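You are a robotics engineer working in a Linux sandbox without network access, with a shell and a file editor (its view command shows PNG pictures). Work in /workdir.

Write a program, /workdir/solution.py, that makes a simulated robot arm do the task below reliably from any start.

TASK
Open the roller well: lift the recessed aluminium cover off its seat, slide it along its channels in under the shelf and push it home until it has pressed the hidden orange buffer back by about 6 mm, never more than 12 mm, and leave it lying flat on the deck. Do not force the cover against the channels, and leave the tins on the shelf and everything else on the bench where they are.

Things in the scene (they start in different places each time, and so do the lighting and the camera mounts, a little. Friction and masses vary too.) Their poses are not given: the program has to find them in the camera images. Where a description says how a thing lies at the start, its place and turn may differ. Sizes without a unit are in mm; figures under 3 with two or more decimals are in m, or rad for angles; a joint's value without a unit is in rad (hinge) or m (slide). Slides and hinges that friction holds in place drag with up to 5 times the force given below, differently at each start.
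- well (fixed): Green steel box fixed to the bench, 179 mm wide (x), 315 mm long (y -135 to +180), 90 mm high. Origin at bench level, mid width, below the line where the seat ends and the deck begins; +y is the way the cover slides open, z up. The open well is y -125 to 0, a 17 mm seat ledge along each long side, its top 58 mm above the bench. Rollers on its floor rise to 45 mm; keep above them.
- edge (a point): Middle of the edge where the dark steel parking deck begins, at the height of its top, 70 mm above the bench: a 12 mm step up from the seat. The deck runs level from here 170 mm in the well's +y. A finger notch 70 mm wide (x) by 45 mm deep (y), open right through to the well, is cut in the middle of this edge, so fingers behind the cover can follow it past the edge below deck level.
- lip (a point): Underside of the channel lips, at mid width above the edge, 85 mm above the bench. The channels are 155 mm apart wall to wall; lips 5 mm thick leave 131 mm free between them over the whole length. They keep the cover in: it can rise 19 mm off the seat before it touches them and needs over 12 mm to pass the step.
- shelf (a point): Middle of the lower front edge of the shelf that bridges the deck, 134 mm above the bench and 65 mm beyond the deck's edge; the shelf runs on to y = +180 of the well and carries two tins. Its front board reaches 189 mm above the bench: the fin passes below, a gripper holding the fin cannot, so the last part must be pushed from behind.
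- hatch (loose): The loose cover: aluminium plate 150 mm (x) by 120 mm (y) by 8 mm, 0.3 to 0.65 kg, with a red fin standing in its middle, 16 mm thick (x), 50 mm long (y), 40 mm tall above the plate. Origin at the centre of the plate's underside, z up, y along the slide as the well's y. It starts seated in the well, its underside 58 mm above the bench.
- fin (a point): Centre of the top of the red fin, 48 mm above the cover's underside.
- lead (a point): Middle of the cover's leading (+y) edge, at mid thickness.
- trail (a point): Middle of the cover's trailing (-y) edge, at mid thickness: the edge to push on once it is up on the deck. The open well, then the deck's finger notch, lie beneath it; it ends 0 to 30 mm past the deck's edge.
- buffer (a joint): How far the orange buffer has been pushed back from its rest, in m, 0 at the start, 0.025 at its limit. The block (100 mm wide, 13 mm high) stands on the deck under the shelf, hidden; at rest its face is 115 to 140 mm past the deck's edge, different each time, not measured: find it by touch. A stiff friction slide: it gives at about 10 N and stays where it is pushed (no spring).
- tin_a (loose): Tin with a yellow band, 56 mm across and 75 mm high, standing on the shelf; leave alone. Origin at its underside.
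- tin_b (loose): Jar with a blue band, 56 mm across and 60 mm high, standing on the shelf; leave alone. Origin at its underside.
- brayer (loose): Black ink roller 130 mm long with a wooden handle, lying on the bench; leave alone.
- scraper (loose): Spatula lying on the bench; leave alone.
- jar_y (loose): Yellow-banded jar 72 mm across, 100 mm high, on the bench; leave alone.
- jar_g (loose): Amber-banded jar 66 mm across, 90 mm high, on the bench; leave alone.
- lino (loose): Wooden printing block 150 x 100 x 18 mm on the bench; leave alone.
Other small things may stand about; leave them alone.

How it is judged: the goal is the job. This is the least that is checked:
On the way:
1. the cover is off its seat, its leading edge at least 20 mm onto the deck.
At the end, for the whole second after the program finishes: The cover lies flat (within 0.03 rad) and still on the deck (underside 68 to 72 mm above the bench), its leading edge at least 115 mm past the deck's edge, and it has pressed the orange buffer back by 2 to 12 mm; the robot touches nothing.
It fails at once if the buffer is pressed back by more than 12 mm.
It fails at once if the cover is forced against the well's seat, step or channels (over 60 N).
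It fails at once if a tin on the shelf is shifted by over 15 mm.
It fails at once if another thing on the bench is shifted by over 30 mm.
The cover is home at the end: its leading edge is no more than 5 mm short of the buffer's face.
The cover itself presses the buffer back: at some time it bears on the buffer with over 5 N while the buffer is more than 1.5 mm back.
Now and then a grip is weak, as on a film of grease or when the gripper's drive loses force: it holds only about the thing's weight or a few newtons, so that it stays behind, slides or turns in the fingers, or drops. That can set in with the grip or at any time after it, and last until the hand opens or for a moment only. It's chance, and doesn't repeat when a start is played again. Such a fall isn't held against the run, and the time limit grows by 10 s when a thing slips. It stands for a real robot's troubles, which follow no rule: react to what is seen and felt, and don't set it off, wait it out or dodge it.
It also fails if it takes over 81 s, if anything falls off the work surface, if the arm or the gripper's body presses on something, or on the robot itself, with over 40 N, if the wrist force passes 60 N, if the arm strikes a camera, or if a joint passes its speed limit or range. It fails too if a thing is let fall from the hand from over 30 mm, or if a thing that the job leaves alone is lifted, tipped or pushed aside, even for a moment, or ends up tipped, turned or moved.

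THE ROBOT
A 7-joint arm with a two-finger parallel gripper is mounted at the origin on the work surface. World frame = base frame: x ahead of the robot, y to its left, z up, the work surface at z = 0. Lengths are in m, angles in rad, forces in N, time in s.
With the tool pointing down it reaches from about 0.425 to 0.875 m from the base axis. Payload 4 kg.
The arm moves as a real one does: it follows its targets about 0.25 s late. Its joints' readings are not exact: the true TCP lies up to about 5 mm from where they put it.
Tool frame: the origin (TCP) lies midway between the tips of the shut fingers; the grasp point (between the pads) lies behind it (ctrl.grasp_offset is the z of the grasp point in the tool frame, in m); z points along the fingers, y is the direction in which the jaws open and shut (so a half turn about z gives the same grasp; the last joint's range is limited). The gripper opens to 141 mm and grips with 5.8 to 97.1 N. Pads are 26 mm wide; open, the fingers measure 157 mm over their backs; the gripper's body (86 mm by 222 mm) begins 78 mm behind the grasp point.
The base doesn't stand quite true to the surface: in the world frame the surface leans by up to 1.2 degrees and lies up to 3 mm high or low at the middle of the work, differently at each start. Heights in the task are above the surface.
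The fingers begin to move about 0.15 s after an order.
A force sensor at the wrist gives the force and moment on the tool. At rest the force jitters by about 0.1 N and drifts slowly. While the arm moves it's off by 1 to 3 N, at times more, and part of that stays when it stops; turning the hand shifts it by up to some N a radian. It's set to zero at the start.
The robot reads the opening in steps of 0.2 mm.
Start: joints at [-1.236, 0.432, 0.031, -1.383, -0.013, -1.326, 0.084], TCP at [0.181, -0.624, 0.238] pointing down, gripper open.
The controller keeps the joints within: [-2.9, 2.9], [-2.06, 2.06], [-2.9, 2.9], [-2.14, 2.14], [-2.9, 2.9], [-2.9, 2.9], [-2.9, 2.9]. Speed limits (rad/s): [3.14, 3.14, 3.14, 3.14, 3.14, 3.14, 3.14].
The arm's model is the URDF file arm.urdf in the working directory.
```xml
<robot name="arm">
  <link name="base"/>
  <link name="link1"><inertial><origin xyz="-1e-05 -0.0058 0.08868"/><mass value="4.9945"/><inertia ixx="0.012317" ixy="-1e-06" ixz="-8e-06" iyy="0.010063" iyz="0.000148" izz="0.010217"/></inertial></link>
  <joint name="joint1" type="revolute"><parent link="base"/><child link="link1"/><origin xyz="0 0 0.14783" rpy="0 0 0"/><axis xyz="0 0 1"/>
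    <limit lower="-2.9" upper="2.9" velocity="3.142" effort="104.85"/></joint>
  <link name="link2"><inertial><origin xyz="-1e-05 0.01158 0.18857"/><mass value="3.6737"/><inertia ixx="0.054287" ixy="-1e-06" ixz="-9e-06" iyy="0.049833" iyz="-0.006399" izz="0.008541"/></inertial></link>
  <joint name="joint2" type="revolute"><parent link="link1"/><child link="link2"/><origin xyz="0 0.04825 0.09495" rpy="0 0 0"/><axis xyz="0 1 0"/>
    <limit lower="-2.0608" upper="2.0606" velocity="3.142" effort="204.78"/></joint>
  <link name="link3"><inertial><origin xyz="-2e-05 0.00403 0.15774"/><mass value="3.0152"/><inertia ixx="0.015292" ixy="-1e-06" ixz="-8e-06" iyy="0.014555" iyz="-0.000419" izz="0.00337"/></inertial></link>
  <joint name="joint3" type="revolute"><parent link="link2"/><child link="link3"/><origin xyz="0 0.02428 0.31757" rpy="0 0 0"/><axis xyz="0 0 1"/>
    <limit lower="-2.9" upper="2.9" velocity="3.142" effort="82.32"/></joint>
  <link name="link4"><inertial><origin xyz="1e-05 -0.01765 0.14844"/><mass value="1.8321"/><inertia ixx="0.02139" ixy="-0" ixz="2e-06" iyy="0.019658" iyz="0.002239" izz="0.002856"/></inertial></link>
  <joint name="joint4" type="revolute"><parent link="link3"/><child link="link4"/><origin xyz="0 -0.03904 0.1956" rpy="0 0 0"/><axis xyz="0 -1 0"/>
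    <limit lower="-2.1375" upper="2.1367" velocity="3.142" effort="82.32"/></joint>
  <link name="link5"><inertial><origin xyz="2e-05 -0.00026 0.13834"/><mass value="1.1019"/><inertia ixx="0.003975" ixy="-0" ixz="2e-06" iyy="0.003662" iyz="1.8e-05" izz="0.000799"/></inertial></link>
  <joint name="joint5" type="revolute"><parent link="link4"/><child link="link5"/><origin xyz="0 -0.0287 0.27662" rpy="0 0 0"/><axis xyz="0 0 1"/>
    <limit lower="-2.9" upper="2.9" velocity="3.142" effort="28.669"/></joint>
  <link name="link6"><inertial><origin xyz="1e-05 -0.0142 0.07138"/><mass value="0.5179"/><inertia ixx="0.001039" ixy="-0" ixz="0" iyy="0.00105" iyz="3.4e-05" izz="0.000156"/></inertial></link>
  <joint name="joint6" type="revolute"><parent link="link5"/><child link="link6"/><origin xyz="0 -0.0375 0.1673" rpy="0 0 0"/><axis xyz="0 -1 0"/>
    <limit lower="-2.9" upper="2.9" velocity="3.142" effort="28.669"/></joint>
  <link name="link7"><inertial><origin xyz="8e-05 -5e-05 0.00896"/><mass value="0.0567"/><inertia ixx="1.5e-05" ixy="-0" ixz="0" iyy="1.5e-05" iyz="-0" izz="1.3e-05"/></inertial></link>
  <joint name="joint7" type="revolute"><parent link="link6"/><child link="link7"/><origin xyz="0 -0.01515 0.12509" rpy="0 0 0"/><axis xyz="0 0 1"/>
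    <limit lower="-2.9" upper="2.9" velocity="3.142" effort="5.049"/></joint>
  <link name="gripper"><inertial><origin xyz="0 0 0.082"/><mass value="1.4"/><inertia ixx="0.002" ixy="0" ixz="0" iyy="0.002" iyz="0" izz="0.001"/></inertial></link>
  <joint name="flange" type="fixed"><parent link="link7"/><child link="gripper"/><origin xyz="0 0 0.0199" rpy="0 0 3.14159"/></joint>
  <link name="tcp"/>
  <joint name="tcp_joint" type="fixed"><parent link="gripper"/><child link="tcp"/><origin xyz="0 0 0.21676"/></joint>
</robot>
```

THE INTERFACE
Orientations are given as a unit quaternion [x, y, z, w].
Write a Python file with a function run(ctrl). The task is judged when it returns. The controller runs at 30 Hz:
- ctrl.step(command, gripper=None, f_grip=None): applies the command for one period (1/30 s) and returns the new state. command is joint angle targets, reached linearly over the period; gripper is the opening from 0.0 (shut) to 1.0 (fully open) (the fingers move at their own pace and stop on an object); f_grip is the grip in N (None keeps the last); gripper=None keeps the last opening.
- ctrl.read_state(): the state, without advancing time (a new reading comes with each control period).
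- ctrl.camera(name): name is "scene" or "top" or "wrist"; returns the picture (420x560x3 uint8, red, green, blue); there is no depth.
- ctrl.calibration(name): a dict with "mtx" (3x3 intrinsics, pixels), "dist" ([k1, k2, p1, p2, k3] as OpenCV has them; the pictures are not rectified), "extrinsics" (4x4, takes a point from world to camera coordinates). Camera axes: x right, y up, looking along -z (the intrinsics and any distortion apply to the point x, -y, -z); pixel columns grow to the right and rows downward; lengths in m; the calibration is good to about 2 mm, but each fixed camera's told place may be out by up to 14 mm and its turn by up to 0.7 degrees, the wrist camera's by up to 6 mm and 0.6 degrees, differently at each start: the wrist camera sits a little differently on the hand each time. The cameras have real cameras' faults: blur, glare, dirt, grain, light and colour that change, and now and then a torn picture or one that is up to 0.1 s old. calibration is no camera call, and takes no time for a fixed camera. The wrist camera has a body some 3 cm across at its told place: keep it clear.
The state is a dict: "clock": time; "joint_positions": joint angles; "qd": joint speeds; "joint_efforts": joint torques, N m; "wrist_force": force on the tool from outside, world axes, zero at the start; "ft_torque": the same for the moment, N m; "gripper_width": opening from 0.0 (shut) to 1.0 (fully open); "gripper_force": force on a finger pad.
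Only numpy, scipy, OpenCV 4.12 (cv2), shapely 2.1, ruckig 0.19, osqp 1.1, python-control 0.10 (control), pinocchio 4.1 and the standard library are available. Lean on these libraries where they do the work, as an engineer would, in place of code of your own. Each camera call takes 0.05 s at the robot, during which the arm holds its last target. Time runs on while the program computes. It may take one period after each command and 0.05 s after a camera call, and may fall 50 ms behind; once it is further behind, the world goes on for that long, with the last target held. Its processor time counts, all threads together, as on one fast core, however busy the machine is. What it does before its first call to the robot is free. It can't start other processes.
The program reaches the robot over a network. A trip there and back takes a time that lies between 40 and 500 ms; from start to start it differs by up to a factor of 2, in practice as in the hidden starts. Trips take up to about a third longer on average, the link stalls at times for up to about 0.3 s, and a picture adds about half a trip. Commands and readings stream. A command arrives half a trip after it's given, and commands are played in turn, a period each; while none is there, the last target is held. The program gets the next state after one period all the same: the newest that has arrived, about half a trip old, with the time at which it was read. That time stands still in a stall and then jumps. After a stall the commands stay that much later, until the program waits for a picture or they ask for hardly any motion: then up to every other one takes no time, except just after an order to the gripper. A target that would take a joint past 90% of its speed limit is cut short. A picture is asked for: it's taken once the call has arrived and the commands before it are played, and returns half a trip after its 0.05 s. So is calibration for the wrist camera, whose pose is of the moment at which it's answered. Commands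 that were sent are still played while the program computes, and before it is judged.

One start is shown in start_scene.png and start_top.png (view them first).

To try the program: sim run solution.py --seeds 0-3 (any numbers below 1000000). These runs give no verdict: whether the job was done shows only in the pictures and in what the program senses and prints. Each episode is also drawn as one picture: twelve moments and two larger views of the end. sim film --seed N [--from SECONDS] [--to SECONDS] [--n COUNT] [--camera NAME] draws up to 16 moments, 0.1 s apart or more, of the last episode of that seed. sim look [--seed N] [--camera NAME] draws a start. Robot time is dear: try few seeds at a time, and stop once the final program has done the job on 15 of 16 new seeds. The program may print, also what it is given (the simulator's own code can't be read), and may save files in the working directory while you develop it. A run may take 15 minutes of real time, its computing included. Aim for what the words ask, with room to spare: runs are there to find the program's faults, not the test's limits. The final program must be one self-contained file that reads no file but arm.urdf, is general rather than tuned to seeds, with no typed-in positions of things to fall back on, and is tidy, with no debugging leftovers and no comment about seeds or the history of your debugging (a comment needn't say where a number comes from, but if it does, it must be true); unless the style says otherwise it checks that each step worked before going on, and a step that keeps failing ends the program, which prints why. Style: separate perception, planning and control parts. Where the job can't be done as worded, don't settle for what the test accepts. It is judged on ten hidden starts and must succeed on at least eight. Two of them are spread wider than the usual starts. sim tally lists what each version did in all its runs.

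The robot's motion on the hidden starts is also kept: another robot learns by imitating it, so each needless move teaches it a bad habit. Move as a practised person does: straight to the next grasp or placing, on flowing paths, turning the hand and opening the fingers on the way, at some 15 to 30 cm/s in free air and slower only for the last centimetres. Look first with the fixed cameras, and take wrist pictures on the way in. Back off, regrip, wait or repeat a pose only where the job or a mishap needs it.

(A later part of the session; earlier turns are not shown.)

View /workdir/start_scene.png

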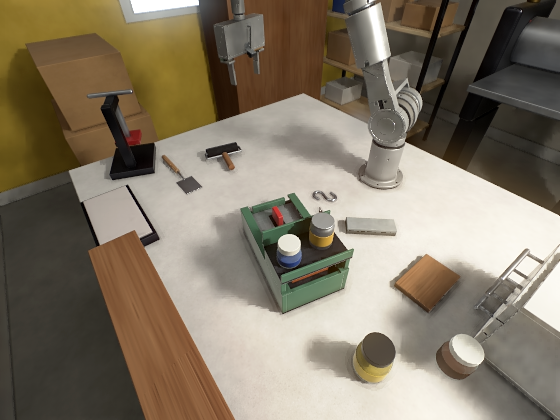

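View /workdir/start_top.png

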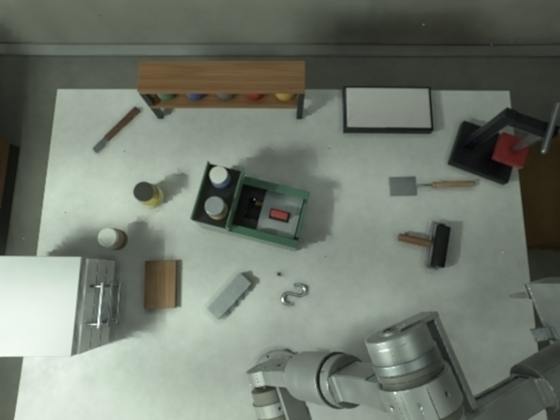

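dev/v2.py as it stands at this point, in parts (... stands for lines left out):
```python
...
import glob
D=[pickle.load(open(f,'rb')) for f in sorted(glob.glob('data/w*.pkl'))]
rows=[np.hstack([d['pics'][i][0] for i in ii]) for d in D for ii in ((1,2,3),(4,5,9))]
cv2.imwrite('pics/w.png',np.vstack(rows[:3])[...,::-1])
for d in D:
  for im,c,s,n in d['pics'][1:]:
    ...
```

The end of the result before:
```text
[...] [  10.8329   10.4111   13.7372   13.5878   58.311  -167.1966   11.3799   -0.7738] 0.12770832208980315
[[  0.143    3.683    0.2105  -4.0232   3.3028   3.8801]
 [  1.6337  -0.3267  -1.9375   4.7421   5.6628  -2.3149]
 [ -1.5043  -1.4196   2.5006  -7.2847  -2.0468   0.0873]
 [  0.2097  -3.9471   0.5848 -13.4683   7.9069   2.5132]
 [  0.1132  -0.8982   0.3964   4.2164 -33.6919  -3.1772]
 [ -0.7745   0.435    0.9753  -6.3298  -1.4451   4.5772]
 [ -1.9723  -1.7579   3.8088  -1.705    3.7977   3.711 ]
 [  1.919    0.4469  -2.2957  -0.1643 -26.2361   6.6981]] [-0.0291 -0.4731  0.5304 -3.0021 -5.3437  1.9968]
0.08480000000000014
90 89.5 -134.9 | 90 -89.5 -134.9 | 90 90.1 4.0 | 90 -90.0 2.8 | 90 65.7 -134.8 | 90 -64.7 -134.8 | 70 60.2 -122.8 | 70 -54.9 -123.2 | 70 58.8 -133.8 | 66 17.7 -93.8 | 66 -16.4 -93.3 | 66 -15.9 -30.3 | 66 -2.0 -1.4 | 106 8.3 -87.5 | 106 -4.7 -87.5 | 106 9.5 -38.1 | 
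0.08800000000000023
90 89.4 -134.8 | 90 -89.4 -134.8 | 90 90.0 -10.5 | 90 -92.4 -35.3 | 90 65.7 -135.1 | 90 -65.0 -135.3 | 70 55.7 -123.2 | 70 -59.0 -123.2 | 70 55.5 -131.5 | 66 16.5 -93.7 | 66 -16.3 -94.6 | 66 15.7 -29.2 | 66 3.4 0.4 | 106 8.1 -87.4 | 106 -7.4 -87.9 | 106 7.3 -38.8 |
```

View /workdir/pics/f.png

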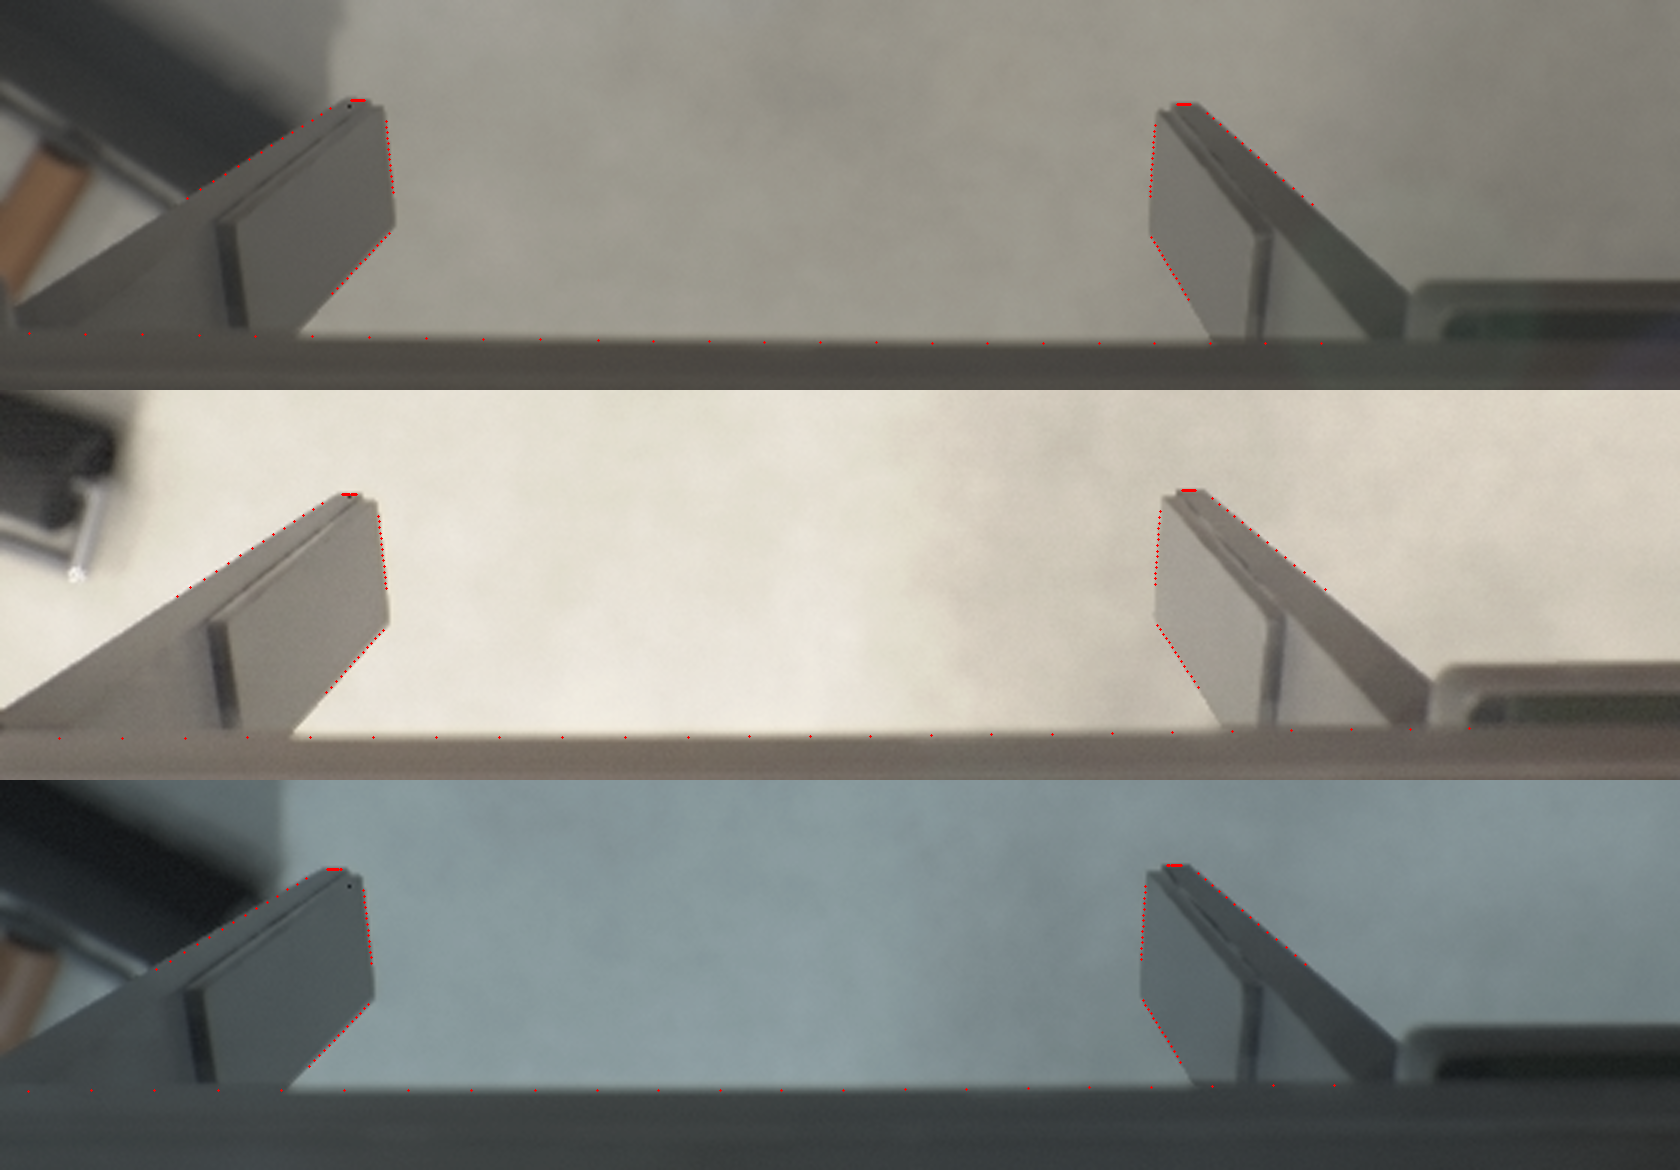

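```bash
cd /workdir; cat > solution.py <<'E'
"""Open the roller well: lift the cover onto the deck by its fin, then push it home.

Perception fits known outlines (fingers, well, cover) to the pictures, planning turns
the cover's place into hand poses in the well's frame, and control streams those poses
to the arm while watching the wrist force. Units are m, rad, N and s; poses are 4x4.
"""
from collections import deque, namedtuple
from itertools import product

import cv2
import numpy as np
import pinocchio as pin
import ruckig
from scipy.ndimage import gaussian_filter1d, map_coordinates
from scipy.optimize import least_squares
from scipy.spatial.transform import Rotation

MM = 1e-3
PERIOD = 1 / 30

# The well and its cover, in the well's frame.
SEAT_Z = 58 * MM
DECK_Z = 70 * MM
LIP_Z = 85 * MM
SEATED_Y = -62.5 * MM
COVER_HALF = 60 * MM
COVER_THICK = 8 * MM
FIN_TOP = 48 * MM
FIN_THICK = 16 * MM
BUFFER_NEAR, BUFFER_FAR = 115 * MM, 140 * MM
PRESS_DEPTH = 6 * MM

# The hand.
MAX_OPENING = 141 * MM
PAD_HALF = 13 * MM


class TaskFailure(Exception):
    """A step that could not be completed."""


def make_pose(position=(0, 0, 0), rotvec=(0, 0, 0)):
    pose = np.eye(4)
    pose[:3, :3] = pin.exp3(np.asarray(rotvec, float))
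    pose[:3, 3] = position
    return pose


def transform(pose, points):
    """Apply a pose, or a stack of poses, to an (n, 3) array of points."""
    return points @ np.swapaxes(pose[..., :3, :3], -1, -2) + pose[..., None, :3, 3]


# ---------------------------------------------------------------------------------
# Perception
# ---------------------------------------------------------------------------------

GREEN, RED, DARK = range(3)
CLEAR_CONTRAST = 0.12  # a step in a colour cue that counts as a clear edge


class Outline:
    """Points along a body's straight edges.

    An edge is (start, end, inward, cue, count), in mm: the colour cue is high on the
    side to which `inward` points.
    """

    def __init__(self, edges):
        rows = [(point * MM, np.subtract(b, a) / np.linalg.norm(np.subtract(b, a)), inward, cue)
                for a, b, inward, cue, count in edges for point in np.linspace(a, b, count)]
        self.points, self.along, self.inward, self.cue = map(np.array, zip(*rows))


def well_edges():
    """The tops of both channel lips and of the end wall."""
    edges = [((-48, -125, 78), (48, -125, 78), (0, -1, 0), GREEN, 12)]
    for s in (-1, 1):
        edges += [((s * 89.5, -130, 90), (s * 89.5, 55, 90), (-s, 0, 0), GREEN, 30),
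                  ((s * 65.5, -118, 90), (s * 65.5, 55, 90), (s, 0, 0), GREEN, 12),
                  ((s * 69, -135, 90), (s * 86, -135, 90), (0, 1, 0), GREEN, 6)]
    return edges


def fin_edges(y, z):
    """The top of the fin, centred at y and z."""
    edges = []
    for s in (-1, 1):
        edges += [((s * 8, y - 21, z), (s * 8, y + 21, z), (-s, 0, 0), RED, 8),
                  ((-4, y + s * 25, z), (4, y + s * 25, z), (0, -s, 0), RED, 4)]
    return edges


def foot_edges():
    """The black foot on which the fin stands, in the cover's frame."""
    return [((-13, -32, 8.5), (13, -32, 8.5), (0, 1, 0), DARK, 16)] + [
        ((s * 16, -30, 8.5), (s * 16, 28, 8.5), (-s, 0, 0), DARK, 14) for s in (-1, 1)]


def finger_edges(opening):
    """The fingers' silhouette as the wrist camera sees it, in the tool frame."""
    w = opening / MM / 2
    edges = []
    for s in (-1, 1):
        edges += [((12.5, s * (w + 8), -5), (12.1, s * (w + 11.4), -45), (-0.7, -0.7 * s, 0), DARK, 14),
                  ((12.5, s * (w + 4), 0), (12.5, s * (w + 6.5), 0), (-1, 0, 0), DARK, 5),
                  ((9, s * w, -0.8), (-9, s * w, -0.8), (0, s, 0), DARK, 14),
                  ((-12, s * w, -4), (-12, s * w, -26), (0.7, 0.7 * s, 0), DARK, 14)]
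    return edges


WELL = Outline(well_edges())
WELL_AND_FIN = Outline(well_edges() + fin_edges(SEATED_Y / MM, (SEAT_Z + FIN_TOP) / MM))
FOOT = Outline(foot_edges())
FOOT_AND_FIN = Outline(foot_edges() + fin_edges(0, FIN_TOP / MM))


class View:
    """A rectified picture, its colour cues and the pose of its camera."""

    def __init__(self, image, calibration, camera_pose):
        self.mtx = np.array(calibration["mtx"], float)
        self.pose = camera_pose @ np.diag([1.0, -1.0, -1.0, 1.0])  # OpenCV's axes
        self.inverse = np.linalg.inv(self.pose)
        maps = cv2.initUndistortRectifyMap(self.mtx, np.array(calibration["dist"], float), None,
                                           self.mtx, image.shape[1::-1], cv2.CV_32FC1)
        rgb = cv2.remap(image.astype(np.float32), *maps, cv2.INTER_LINEAR,
                        borderMode=cv2.BORDER_REPLICATE)
        rgb = cv2.GaussianBlur(rgb, (0, 0), 0.8)
        sample = rgb[::8, ::8].reshape(-1, 3) + 1
        tint = np.median(sample / sample.mean(1, keepdims=True), axis=0)
        r, g, b = self.rgb = np.array(cv2.split(rgb / tint))
        level = (r + g + b) / 3 + 25
        self.cues = np.array([(g - (r + b) / 2) / level, (r - g - abs(g - b)) / level, -np.log(level)])
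        self.clear = np.ones(image.shape[:2], np.uint8)

    def project(self, points):
        p = transform(self.inverse, points) @ self.mtx.T
        return p[..., :2] / p[..., 2:]

    def point_at_height(self, pixel, z):
        ray = self.pose[:3, :3] @ np.linalg.solve(self.mtx, [*pixel, 1.0])
        return self.pose[:3, 3] + ray * (z - self.pose[2, 3]) / ray[2]

    def hide(self, corners):
        """Ignore the part of the picture that a convex body covers."""
        cv2.fillConvexPoly(self.clear, cv2.convexHull(self.project(corners).astype(np.int32)), 0)

    def visible(self, pixels):
        return map_coordinates(self.clear, [pixels[..., 1], pixels[..., 0]], order=0) > 0

    @staticmethod
    def sample(planes, index, pixels):
        index = np.broadcast_to(index, pixels.shape[:-1])
        return map_coordinates(planes, [index, pixels[..., 1], pixels[..., 0]], order=1, mode="nearest")

    def red_spots(self, count):
        red = cv2.GaussianBlur(self.cues[RED], (0, 0), 3)
        rows, cols = np.nonzero((red == cv2.dilate(red, np.ones((15, 15)))) & (red > 0))
        return [(cols[i], rows[i]) for i in np.argsort(-red[rows, cols])[:count]]

    def best_match(self, outline, poses, gap):
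        """The pose with the most contrast across the outline, and its score from 0 to 1."""
        poses = np.array(poses)
        inner = self.project(transform(poses, outline.points + gap * outline.inward))
        outer = self.project(transform(poses, outline.points - gap * outline.inward))
        seen = self.visible(inner) & self.visible(outer)
        step = self.sample(self.cues, outline.cue, inner) - self.sample(self.cues, outline.cue, outer)
        votes = seen * step / (abs(step) + CLEAR_CONTRAST)
        scores = votes.sum(1) / np.maximum(seen.sum(1), 0.5 * len(outline.points))
        return poses[scores.argmax()], scores.max()

    def find_edges(self, outline, pose, reach):
        """Look `reach` pixels to each side of the outline: (body points, pixels, normals)."""
        pixels = self.project(transform(pose, outline.points))
        along = self.project(transform(pose, outline.points + MM * outline.along)) - pixels
        inward = self.project(transform(pose, outline.points + MM * outline.inward)) - pixels
        normals = along[:, ::-1] * [1, -1] / np.linalg.norm(along, axis=1, keepdims=True)
        normals *= np.sign((normals * inward).sum(1, keepdims=True))
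        offsets = np.arange(-reach - 2, reach + 2.01, 0.25)
        lines = pixels[:, None] + offsets[:, None] * normals[:, None]

        def slope(planes, index):
            return 4 * gaussian_filter1d(self.sample(planes, index, lines), 3, order=1, mode="nearest")

        cue_slope = slope(self.cues, outline.cue[:, None])
        colour_slope = np.linalg.norm([slope(self.rgb, c) for c in range(3)], axis=0)
        strength = np.sqrt(cue_slope.clip(0)) * colour_slope * (abs(offsets) <= reach)
        best = np.arange(len(lines)), strength.argmax(1)
        good = (cue_slope[best] > CLEAR_CONTRAST / 15) & self.visible(lines).all(1)
        return outline.points[good], lines[best][good], normals[good]

    def fit(self, outline, guess, spread, reaches):
        """Refine a pose on the edges; `spread` is how far (xyz, rotation) the guess may be off.

        Returns the pose and the share of the visible outline that lies on an edge.
        """
        def moved(x):
            return guess @ make_pose(*(x * spread).reshape(2, 3))

        def misfit(x):
            return ((self.project(transform(moved(x), points)) - pixels) * normals).sum(1)

        x = np.zeros(6)
        for reach in reaches:
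            points, pixels, normals = self.find_edges(outline, moved(x), reach)
            if len(points) < 8:
                return guess, 0.0
            for scale in (reach / 2, reach / 4):
                weights = 1 / np.hypot(1, misfit(x) / scale)
                x = least_squares(lambda v: np.r_[weights * misfit(v), v], x, method="lm").x
        seen = self.visible(self.project(transform(moved(x), outline.points))).sum()
        return moved(x), (abs(misfit(x)) < 1.5).sum() / max(seen, 1)


def resting_cover(y):
    """Pose, in the well, of the cover left lying with its centre at y.

    Between seat and deck it leans on the deck's edge, with its tail on the seat or its
    nose under the lips.
    """
    overlap = y + COVER_HALF
    if overlap < 2 * MM:
        return make_pose((0, y, SEAT_Z))
    if y > 0:
        return make_pose((0, y, DECK_Z))
    slope = min((DECK_Z - SEAT_Z) / (COVER_HALF - y), (LIP_Z - DECK_Z - COVER_THICK) / overlap)
    return make_pose((0, y, DECK_Z + slope * y), (np.arctan(slope), 0, 0))


class Perception:
    """Finds the well in the world and the cover in the well."""

    TRIES = 3

    def __init__(self, ctrl, tool_pose):
        self.ctrl = ctrl
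        self.tool_pose = tool_pose
        self.wrist = ctrl.calibration("wrist")
        self.mount = np.linalg.inv(np.array(self.wrist["extrinsics"]) @ tool_pose())

    def opening(self):
        return self.ctrl.read_state()["gripper_width"] * MAX_OPENING

    def calibrate_mount(self):
        """Correct the wrist camera's place on the hand from where it sees the fingers."""
        fingers = Outline(finger_edges(self.opening()))
        shifts = np.arange(-8, 8.1, 1.0) * MM
        grid = [make_pose(p) for p in product(shifts, shifts, (-4 * MM, 0, 4 * MM))]
        for _ in range(self.TRIES):
            view = View(self.ctrl.camera("wrist"), self.wrist, self.mount)
            guess, _ = view.best_match(fingers, grid, 1.5 * MM)
            hand, share = view.fit(fingers, guess, [4 * MM] * 3 + [0.003, 0.003, 0.005], (5, 3, 2))
            if share > 0.5:
                self.mount = np.linalg.inv(hand) @ self.mount
                return
        raise TaskFailure("the wrist camera cannot make out the fingers")

    def survey(self):
        """Rough pose of the well from a fixed camera: the red spot with green lips beside it."""
        turns = [make_pose(rotvec=(0, 0, a)) @ make_pose((0, -SEATED_Y, -SEAT_Z - FIN_TOP))
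                 for a in np.radians(np.arange(0, 360, 6))]
        shifts = np.arange(-9, 9.1, 3) * MM
        nudges = np.array([make_pose((x, y, 0), (0, 0, a))
                           for x, y, a in product(shifts, shifts, np.radians(np.arange(-6, 6.1, 1.5)))])
        for name in ("top", "scene") * self.TRIES:
            calibration = self.ctrl.calibration(name)
            view = View(self.ctrl.camera(name), calibration, np.linalg.inv(calibration["extrinsics"]))
            spots = [view.point_at_height(pixel, SEAT_Z + FIN_TOP) for pixel in view.red_spots(10)]
            poses = [make_pose(p) @ turn for p in spots if 0.3 < np.hypot(*p[:2]) < 0.95 for turn in turns]
            if poses:
                well, _ = view.best_match(WELL_AND_FIN, poses, 9 * MM)
                well, score = view.best_match(WELL_AND_FIN, well @ nudges, 5 * MM)
                if score > 0.2:
                    return well
        raise TaskFailure("the fixed cameras do not show the well")

    def wrist_view(self):
        """A wrist picture, taken at rest, with the hand itself masked out."""
        image = self.ctrl.camera("wrist")
        tool = self.tool_pose()
        view = View(image, self.wrist, tool @ self.mount)
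        w = self.opening() / MM / 2
        boxes = [((-14, 14), (s * (w - 1), s * (w + 13)), (1, -85)) for s in (-1, 1)]
        for box in boxes + [((-60, 22), (-111, 111), (-89,))]:
            view.hide(transform(tool, MM * np.array(list(product(*box)))))
        return view

    def inspect(self, rough):
        """Exact pose of the well, and of the cover in it, from the wrist camera."""
        shifts = np.arange(-32, 32.1, 4) * MM
        grid = [rough @ make_pose((x, y, 0)) for x, y in product(shifts, shifts)]
        for _ in range(self.TRIES):
            view = self.wrist_view()
            guess, _ = view.best_match(WELL_AND_FIN, grid, 5 * MM)
            well, share = view.fit(WELL, guess, [10 * MM, 10 * MM, 5 * MM, 0.008, 0.008, 0.05], (14, 8, 4, 3))
            cover = self.match_cover(view, well) if share > 0.55 else None
            if cover is not None:
                return well, cover
        raise TaskFailure("the wrist camera cannot make out the well and its cover")

    def locate_cover(self, well):
        for _ in range(self.TRIES):
            cover = self.match_cover(self.wrist_view(), well)
            if cover is not None:
                return cover
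        raise TaskFailure("the wrist camera has lost sight of the cover")

    @staticmethod
    def match_cover(view, well):
        track = [well @ make_pose((x * MM, 0, 0)) @ resting_cover(y * MM)
                 for x, y in product((-2, 0, 2), range(-68, 40, 2))]
        guess, score = view.best_match(FOOT_AND_FIN, track, 3 * MM)
        cover, share = view.fit(FOOT, guess, [2 * MM, 4 * MM, 0.3 * MM, 0.002, 0.002, 0.01], (6, 3))
        if score < 0.2 or share < 0.4:
            return None
        return resting_cover((np.linalg.inv(well) @ cover)[1, 3])


# ---------------------------------------------------------------------------------
# Planning
# ---------------------------------------------------------------------------------
# A hand pose is six numbers in the well's frame: the TCP's place, then the rotation
# vector away from HAND_DOWN (jaws across the well, wrist camera away from the shelf).

HAND_DOWN = np.array([[0, -1, 0, 0], [-1, 0, 0, 0], [0, 0, -1, 0], [0, 0, 0, 1.0]])
LEAN = np.radians(5)  # keeps the gripper's body back from the shelf's front board
OPENING = 34 * MM  # clears the fin, yet fits the deck's notch
GRASP_HEIGHT = 32 * MM  # above the cover's underside
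CARRY_Z = 73.3 * MM  # of the cover's underside: midway between step and lips
SET_DOWN_Y = 14 * MM  # of the cover's centre: it lies on the deck without tipping
PUSHABLE_Y = 4 * MM
PUSH_Z = 62 * MM  # of the fingertips: below the deck, above the rollers

# A leg of a path: the next leg takes over `blend` short of its goal.
Leg = namedtuple("Leg", "goal speed blend", defaults=[0.0])


def hand_at(y, z, pitch=0.0):
    return np.array([0, y, z, LEAN + pitch, 0, 0])


class Planner:
    """Paths of the hand along the well's mid plane."""

    def __init__(self, grasp_offset):
        self.tcp_on_cover = np.array([[0, -grasp_offset * np.sin(LEAN),
                                       GRASP_HEIGHT + grasp_offset * np.cos(LEAN)]])

    def holding(self, cover):
        """The hand pose that has the middle of the fin between the pads."""
        _, y, z = transform(cover, self.tcp_on_cover)[0]
        return hand_at(y, z, np.arcsin(cover[2, 1]))

    @staticmethod
    def pushing(lead_y, z=PUSH_Z):
        """The hand pose that touches the trailing edge when the leading edge is at lead_y."""
        return hand_at(lead_y - 2 * COVER_HALF - PAD_HALF + (DECK_Z - PUSH_Z) * np.tan(LEAN), z)

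    @staticmethod
    def approach():
        return [Leg(hand_at(SEATED_Y, SEAT_Z + FIN_TOP + 30 * MM), 0.28)]

    def reach(self, hand, cover):
        """Onto the fin: from above, or from in front of it after a slip."""
        goal = self.holding(cover)
        return [Leg(goal, 0.12 if hand[2] - goal[2] > 30 * MM else 0.08)]

    def lift(self, cover):
        return [Leg(self.holding(make_pose((0, cover[1, 3], CARRY_Z))), 0.04)]

    def slide(self, cover):
        """Gently over the step, then along the deck."""
        over_step = min(cover[1, 3] + 10 * MM, SET_DOWN_Y)
        return [Leg(self.holding(make_pose((0, over_step, CARRY_Z))), 0.025, 2 * MM),
                Leg(self.holding(make_pose((0, SET_DOWN_Y, CARRY_Z))), 0.06, 1 * MM)]

    def set_down(self):
        return [Leg(self.holding(make_pose((0, SET_DOWN_Y, DECK_Z + 0.5 * MM))), 0.03)]

    def get_behind(self, cover):
        lead_y = cover[1, 3] + COVER_HALF
        above = self.holding(cover)[2]
        return [Leg(self.pushing(lead_y - 18 * MM, above), 0.15, 6 * MM),
                Leg(self.pushing(lead_y - 12 * MM), 0.10, 4 * MM)]

    def push(self):
        """Up to just short of the nearest place where the buffer can be."""
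        return [Leg(self.pushing(BUFFER_NEAR - 4 * MM), 0.06, 1 * MM)]

    @staticmethod
    def withdraw(hand):
        return [Leg(hand_at(hand[1] - 20 * MM, PUSH_Z), 0.08, 8 * MM),
                Leg(hand_at(hand[1] - 35 * MM, LIP_Z + 40 * MM), 0.15)]


# ---------------------------------------------------------------------------------
# Control
# ---------------------------------------------------------------------------------

class Kinematics:
    JOINT_USE = np.array([1, 1, 0.15, 1, 0.5, 1, 1])  # sparing the roll joints keeps the elbow up

    def __init__(self):
        self.model = pin.buildModelFromUrdf("arm.urdf")
        self.data = self.model.createData()
        self.tcp = self.model.getFrameId("tcp")

    def forward(self, q):
        pin.framesForwardKinematics(self.model, self.data, np.asarray(q, float))
        return self.data.oMf[self.tcp].homogeneous.copy()

    def inverse(self, pose, q):
        """Joint angles near q for a TCP pose, by damped least squares."""
        for _ in range(3):
            now = self.forward(q)
            error = np.r_[pose[:3, 3] - now[:3, 3], pin.log3(pose[:3, :3] @ now[:3, :3].T)]
            jac = self.JOINT_USE * pin.computeFrameJacobian(self.model, self.data, q, self.tcp,
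                                                            pin.LOCAL_WORLD_ALIGNED)
            q = q + self.JOINT_USE * (jac.T @ np.linalg.solve(jac @ jac.T + 1e-5 * np.eye(6), error))
        if np.linalg.norm(error) > 2 * MM or np.any(abs(q) > self.model.upperPositionLimit - 0.01):
            raise TaskFailure("the path leaves the arm's reach")
        return q


class Arm:
    """Streams smooth hand motion and reports pose and force in the working frame."""

    ACCELERATION = [0.6] * 3 + [2.0] * 3
    JERK = [4.0] * 3 + [12.0] * 3
    TURN_SPEED = 1.0

    def __init__(self, ctrl):
        self.ctrl = ctrl
        self.kinematics = Kinematics()
        self.generator = ruckig.Ruckig(6, PERIOD)
        self.motion, self.output = ruckig.InputParameter(6), ruckig.OutputParameter(6)
        self.motion.max_acceleration, self.motion.max_jerk = self.ACCELERATION, self.JERK
        self.motion.synchronization = ruckig.Synchronization.Phase
        self.q = np.array(ctrl.read_state()["joint_positions"], float)
        self.forces = deque([np.zeros(3)], maxlen=6)
        self.force_zero = np.zeros(3)
        self.jaws, self.grip = None, None
        self.set_frame(np.eye(4))

    def set_frame(self, frame):
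        """Change the working frame; the arm must be at rest."""
        self.frame = frame
        self.motion.current_position = self.motion.target_position = self.to_hand(self.kinematics.forward(self.q))

    def to_hand(self, tool):
        local = np.linalg.inv(self.frame) @ tool @ HAND_DOWN.T
        return np.r_[local[:3, 3], Rotation.from_matrix(local[:3, :3]).as_rotvec()]

    def tool_pose(self):
        return self.kinematics.forward(self.ctrl.read_state()["joint_positions"])

    @property
    def hand(self):
        return self.to_hand(self.tool_pose())

    @property
    def commanded(self):
        return np.array(self.motion.current_position)

    @property
    def opening(self):
        return self.ctrl.read_state()["gripper_width"] * MAX_OPENING

    @property
    def force(self):
        return (np.median(list(self.forces)[-3:], axis=0) - self.force_zero) @ self.frame[:3, :3]

    def tare(self):
        self.force_zero = np.median(self.forces, axis=0)

    def set_jaws(self, opening, grip=None):
        self.jaws, self.grip = opening / MAX_OPENING, grip

    def aim(self, goal, speed):
        """Head for a hand pose from the present motion; step() carries it out."""
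        way = abs(goal[:3] - self.commanded[:3])
        shares = np.maximum(way / max(np.linalg.norm(way), 1e-9), 0.3)
        self.motion.target_position = goal
        self.motion.max_velocity = [*(speed * shares), *[self.TURN_SPEED] * 3]

    def step(self):
        """One control period; returns whether the command has reached its goal."""
        result = self.generator.update(self.motion, self.output)
        self.output.pass_to_input(self.motion)
        tool = self.frame @ make_pose(*self.commanded.reshape(2, 3)) @ HAND_DOWN
        self.q = self.kinematics.inverse(tool, self.q)
        state = self.ctrl.step(self.q, gripper=self.jaws, f_grip=self.grip)
        self.forces.append(np.array(state["wrist_force"]))
        return result == ruckig.Result.Finished

    def follow(self, legs, trouble=lambda: False):
        """Run through the legs. If trouble() arises, stop where the hand is and return False."""
        for leg in legs:
            self.aim(leg.goal, leg.speed)
            while not self.step() and np.linalg.norm(leg.goal[:3] - self.commanded[:3]) >= leg.blend:
                if trouble():
                    self.halt()
                    return False
        return True

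    def halt(self):
        """Take back the lead that the command has over the hand."""
        self.aim(self.hand, 0.15)
        self.settle()

    def wait(self, done, timeout):
        for _ in range(round(timeout / PERIOD)):
            if done():
                return True
            self.step()
        return done()

    def settle(self, tolerance=1 * MM):
        goal = np.array(self.motion.target_position)[:3]
        return self.wait(lambda: max(np.linalg.norm(pose[:3] - goal)
                                     for pose in (self.hand, self.commanded)) < tolerance, 2.0)


class Job:
    """The steps of the task, each checked before the next."""

    ATTEMPTS = 4
    GRIP = 22.0  # carries the cover, yet lets it slip before it is forced
    BLOCKED = 20.0
    LEAST_WEIGHT = 1.5
    TOUCH = 5.0

    def __init__(self, ctrl):
        self.arm = Arm(ctrl)
        self.planner = Planner(ctrl.grasp_offset)
        self.perception = Perception(ctrl, self.arm.tool_pose)

    def execute(self):
        well, cover = self.find_well()
        for _ in range(self.ATTEMPTS):
            mishap = self.carry(cover)
            self.release()
            cover = self.perception.locate_cover(well)
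            if cover[1, 3] > PUSHABLE_Y:
                break
            print(f"The cover is not on the deck yet: {mishap or 'it slipped on the way'}.")
        else:
            raise TaskFailure(f"the cover was not on the deck after {self.ATTEMPTS} grasps")
        self.push(cover)
        pressed = self.press(self.feel_for_buffer())
        self.arm.follow(self.planner.withdraw(self.arm.hand))
        self.arm.settle(10 * MM)
        return pressed

    def blocked(self):
        return np.linalg.norm(self.arm.force) > self.BLOCKED

    def find_well(self):
        arm = self.arm
        rough = self.perception.survey()
        self.perception.calibrate_mount()
        arm.set_frame(rough)
        arm.set_jaws(OPENING, self.GRIP)
        if not arm.follow(self.planner.approach(), self.blocked):
            raise TaskFailure("the hand met something on its way to the well")
        arm.settle(2 * MM)
        well, cover = self.perception.inspect(rough)
        arm.set_frame(well)
        return well, cover

    def carry(self, cover):
        """Take the cover by its fin onto the deck; returns what went wrong, if anything."""
        arm, planner = self.arm, self.planner
        if not arm.follow(planner.reach(arm.hand, cover), self.blocked):
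            return "the fingers met something beside the fin"
        arm.settle(4 * MM)
        arm.tare()
        arm.set_jaws(0.0, self.GRIP)
        if not arm.wait(self.holds_fin, 2.0):
            return "the fingers did not close on the fin"
        if not arm.follow(planner.lift(cover), self.blocked):
            return "it caught while being lifted"
        arm.settle(2 * MM)
        if not arm.wait(lambda: arm.force[2] < -self.LEAST_WEIGHT, 0.4):
            return "it did not come up with the hand"
        if not arm.follow(planner.slide(cover), lambda: self.blocked() or arm.opening < FIN_THICK / 2):
            return "it caught or slipped while sliding"
        arm.follow(planner.set_down())
        arm.settle(2 * MM)
        return None

    def holds_fin(self):
        squeeze = self.arm.ctrl.read_state()["gripper_force"]
        return abs(self.arm.opening - FIN_THICK) < 2.5 * MM and squeeze > self.GRIP / 2

    def release(self):
        self.arm.set_jaws(OPENING)
        if not self.arm.wait(lambda: self.arm.opening > FIN_THICK + 6 * MM, 2.0):
            raise TaskFailure("the fingers do not open")

    def push(self, cover):
        if not self.arm.follow(self.planner.get_behind(cover), self.blocked):
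            raise TaskFailure("the fingers cannot get behind the cover")
        self.arm.tare()
        if not self.arm.follow(self.planner.push(), self.blocked):
            raise TaskFailure("the cover jams in its channels")

    def feel_for_buffer(self):
        """Creep on until the push stiffens; returns the hand's y at first touch.

        The command never leads the last reading by more than the depth to be pressed, so
        no delay on the link can carry the cover too far.
        """
        arm = self.arm
        first = self.planner.pushing(BUFFER_NEAR - 6 * MM)[1]
        goal = self.planner.pushing(BUFFER_FAR + 8 * MM)
        last = goal[1]
        drags = [-arm.force[1]]
        for _ in range(round(15 / PERIOD)):
            y, push = arm.hand[1], -arm.force[1]
            if y > first and push > np.median(drags) + self.TOUCH:
                return y
            if y > last - MM:
                raise TaskFailure("no buffer was felt where it should be")
            if y <= first and self.blocked():
                break
            drags.append(push)
            goal[1] = min(max(y + PRESS_DEPTH, arm.commanded[1]), last)
            arm.aim(goal, 0.015)
            arm.step()
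        arm.halt()
        raise TaskFailure("the cover jams short of the buffer")

    def press(self, touch_y):
        arm = self.arm
        arm.aim(hand_at(touch_y + PRESS_DEPTH, PUSH_Z), 0.015)
        arm.wait(lambda: arm.hand[1] > touch_y + PRESS_DEPTH - 0.5 * MM, 5.0)
        return arm.hand[1] - touch_y


def run(ctrl):
    cv2.setNumThreads(1)
    try:
        pressed = Job(ctrl).execute()
        print(f"The cover is home; the buffer went back by about {pressed / MM:.1f} mm.")
    except TaskFailure as failure:
        print(f"Stopped: {failure}.")
E
cat > dev/tail.py <<'E'

# ---- development logging ----
import pickle, time, os
np.set_printoptions(precision=1,suppress=True,linewidth=170)
_run=run; L=dict(t=[],pics=[],ev=[]); G={}
def _wrap(cls,name,after=None,mark=False):
    f=getattr(cls,name)
    def g(self,*a,**k):
        if mark: L['ev'].append((name,len(L['t']))); G['ph']=name
        r=f(self,*a,**k)
        if after: after(self,r,*a)
        return r
    setattr(cls,name,g)
def _st(a,r):
    s=a.ctrl.read_state(); G['arm']=a
    L['t'].append(np.r_[s['clock'],a.commanded[:3]*1e3,a.hand[:3]*1e3,(s['wrist_force']-a.force_zero)@a.frame[:3,:3],s['ft_torque']@a.frame[:3,:3],a.opening*1e3,s['gripper_force']])
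_wrap(Arm,'step',_st)
S=[]
def _fit(v,r,o,*a):
    S.append('fit %.2f'%r[1]); L['pics'].append((np.moveaxis(v.rgb,0,2).clip(0,255).astype(np.uint8),v.project(transform(r[0],o.points)),v.clear))
    if o is FOOT and 'well' in G: S.append(str((np.linalg.inv(G['well'])@r[0])[:3,3]*1e3))
    elif o is not FOOT:
        S.append('%s %s'%(r[0][:3,3]*1e3,Rotation.from_matrix(r[0][:3,:3]).as_euler('xyz',degrees=True)))
        if o is WELL: G['well']=r[0]
_wrap(View,'fit',_fit); _wrap(View,'best_match',lambda v,r,*a:S.append('m%.2f'%r[1]))
for n in('carry','release','push'): _wrap(Job,n,mark=True)
_wrap(Job,'feel_for_buffer',lambda j,r:S.append('| touch lead %.1f'%((r-j.planner.pushing(0)[1])*1e3)),True)
_wrap(Job,'press',None,True)
def run(ctrl):
    try: _run(ctrl)
    finally:
        k='%d'%(time.time_ns()//1000%10**11); print('log',k,' '.join(S)); pickle.dump(L,open('/workdir/data/r%s.pkl'%k,'wb'))
E
cat > dev/go.sh <<'E'
cd /workdir; mkdir -p data/old; mv data/r*.pkl data/old 2>/dev/null; cat solution.py dev/tail.py $2 > dev/dbg.py; sim run dev/dbg.py --seeds $1 | grep -v -e drawn -e printed: | sed 's/peaks (.*limit)://'
E
cat > dev/plot.py <<'E'
import pickle,glob,sys,cv2,numpy as np,matplotlib; matplotlib.use('Agg'); import matplotlib.pyplot as plt
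F=[glob.glob('data/**/r*%s.pkl'%k,recursive=True)[0] for k in sys.argv[1:]] or sorted(glob.glob('data/r*.pkl'))[:4]
fig,ax=plt.subplots(3,len(F),figsize=(max(10,5.5*len(F)),12),squeeze=False); rows=[]
for j,f in enumerate(F):
    L=pickle.load(open(f,'rb')); T=np.array(L['t']); i0=L['ev'][0][1] if L['ev'] else 0; n=np.arange(len(T))[i0:]/30; T=T[i0:]
    for a,c in enumerate('rgb'):
        ax[0,j].plot(n,T[:,1+a],c+':'); ax[0,j].plot(n,T[:,4+a],c); ax[1,j].plot(n,T[:,7+a],c); ax[2,j].plot(n,T[:,10+a].clip(-1,1)*20,c)
    ax[2,j].plot(n,T[:,13],'k'); ax[2,j].plot(n,T[:,14],'m'); ax[0,j].set_title(f)
    for a in ax[:,j]:
        a.grid()
        for e,i in L['ev']: a.axvline(i/30,c='y')
    ims=[]
    for im,p,cl in (L['pics']*4)[:len(L['pics'])][-4:]:
        im=im.copy(); im[cl==0]//=2
        for u,v in p: cv2.circle(im,(int(u*16),int(v*16)),12,(255,255,0),-1,cv2.LINE_AA,4)
        ims.append(im[:330,40:480])
    rows.append(np.hstack(ims+[np.zeros((330,440,3),np.uint8)]*(4-len(ims))))
plt.tight_layout(); plt.savefig('pics/tr.png',dpi=88); cv2.imwrite('pics/w.png',np.vstack(rows)[...,::-1])
E
bash dev/go.sh 0-3; python3 dev/plot.py
```

View /workdir/pics/w.png

View /workdir/pics/tr.png

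```text
seed 0: ran (23.96 s, 0.06 s of it while the program computed)
   {'wrist_N': 10.58, 'joint_speed': 0.2}
    The cover is home; the buffer went back by about 0.1 mm.
    log 14766014995 m0.37 m0.33 m0.70 fit 1.00 [-3.2  1.4 -1.7] [ 0.1  0.  -0.4] m0.62 fit 0.78 [484.2  41.8  -2.7] [ 0.2 -0.1  4.4] m0.84 fit 1.00 [  0.5 -61.8  58.1] m0.83 fit 0.80 [ 0.  13.9 70.1] | touch lead 139.6
seed 1: ran (21.79 s, 0.05 s of it while the program computed)
   {'wrist_N': 9.3, 'joint_speed': 0.21}
    The cover is home; the buffer went back by about 0.1 mm.
    log 14759718979 m0.52 m0.45 m0.70 fit 1.00 [-2.4 -4.2 -0.7] [ 0.  -0.  -0.3] m0.57 fit 0.85 [502.7  29.5  -4.9] [ 0.   0.1 -0.3] m0.74 fit 0.73 [  1.3 -62.9  58.1] m0.76 fit 0.72 [-0.2 12.9 70.1] | touch lead 119.4
seed 2: ran (22.85 s, 0.05 s of it while the program computed)
   {'wrist_N': 7.57, 'joint_speed': 0.19}
    The cover is home; the buffer went back by about 0.0 mm.
    log 14759514421 m0.49 m0.45 m0.56 fit 0.88 [-4.3  1.6  1.4] [-0.1  0.   0.2] m0.57 fit 0.84 [615.4 102.2  -4.4] [ 0.1 -0.   3. ] m0.80 fit 1.00 [  1.8 -61.9  58.1] m0.76 fit 0.66 [ 1.2 14.  70. ] | touch lead 120.2
seed 3: ran (23.47 s, 0.05 s of it while the program computed)
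   {'wrist_N': 10.25, 'joint_speed': 0.15}
    The cover is home; the buffer went back by about 0.1 mm.
    log 14763792663 m0.50 m0.41 m0.72 fit 1.00 [ 0.3 -0.1 -2.5] [ 0.1 -0.  -0.1] m0.60 fit 0.75 [ 631.9 -106.9   -4.4] [ 0.1  0.1 12.1] m0.81 fit 0.86 [ -1.2 -61.4  58. ] m0.81 fit 0.89 [-0.8 13.5 70.1] | touch lead 131.5
4 run
```

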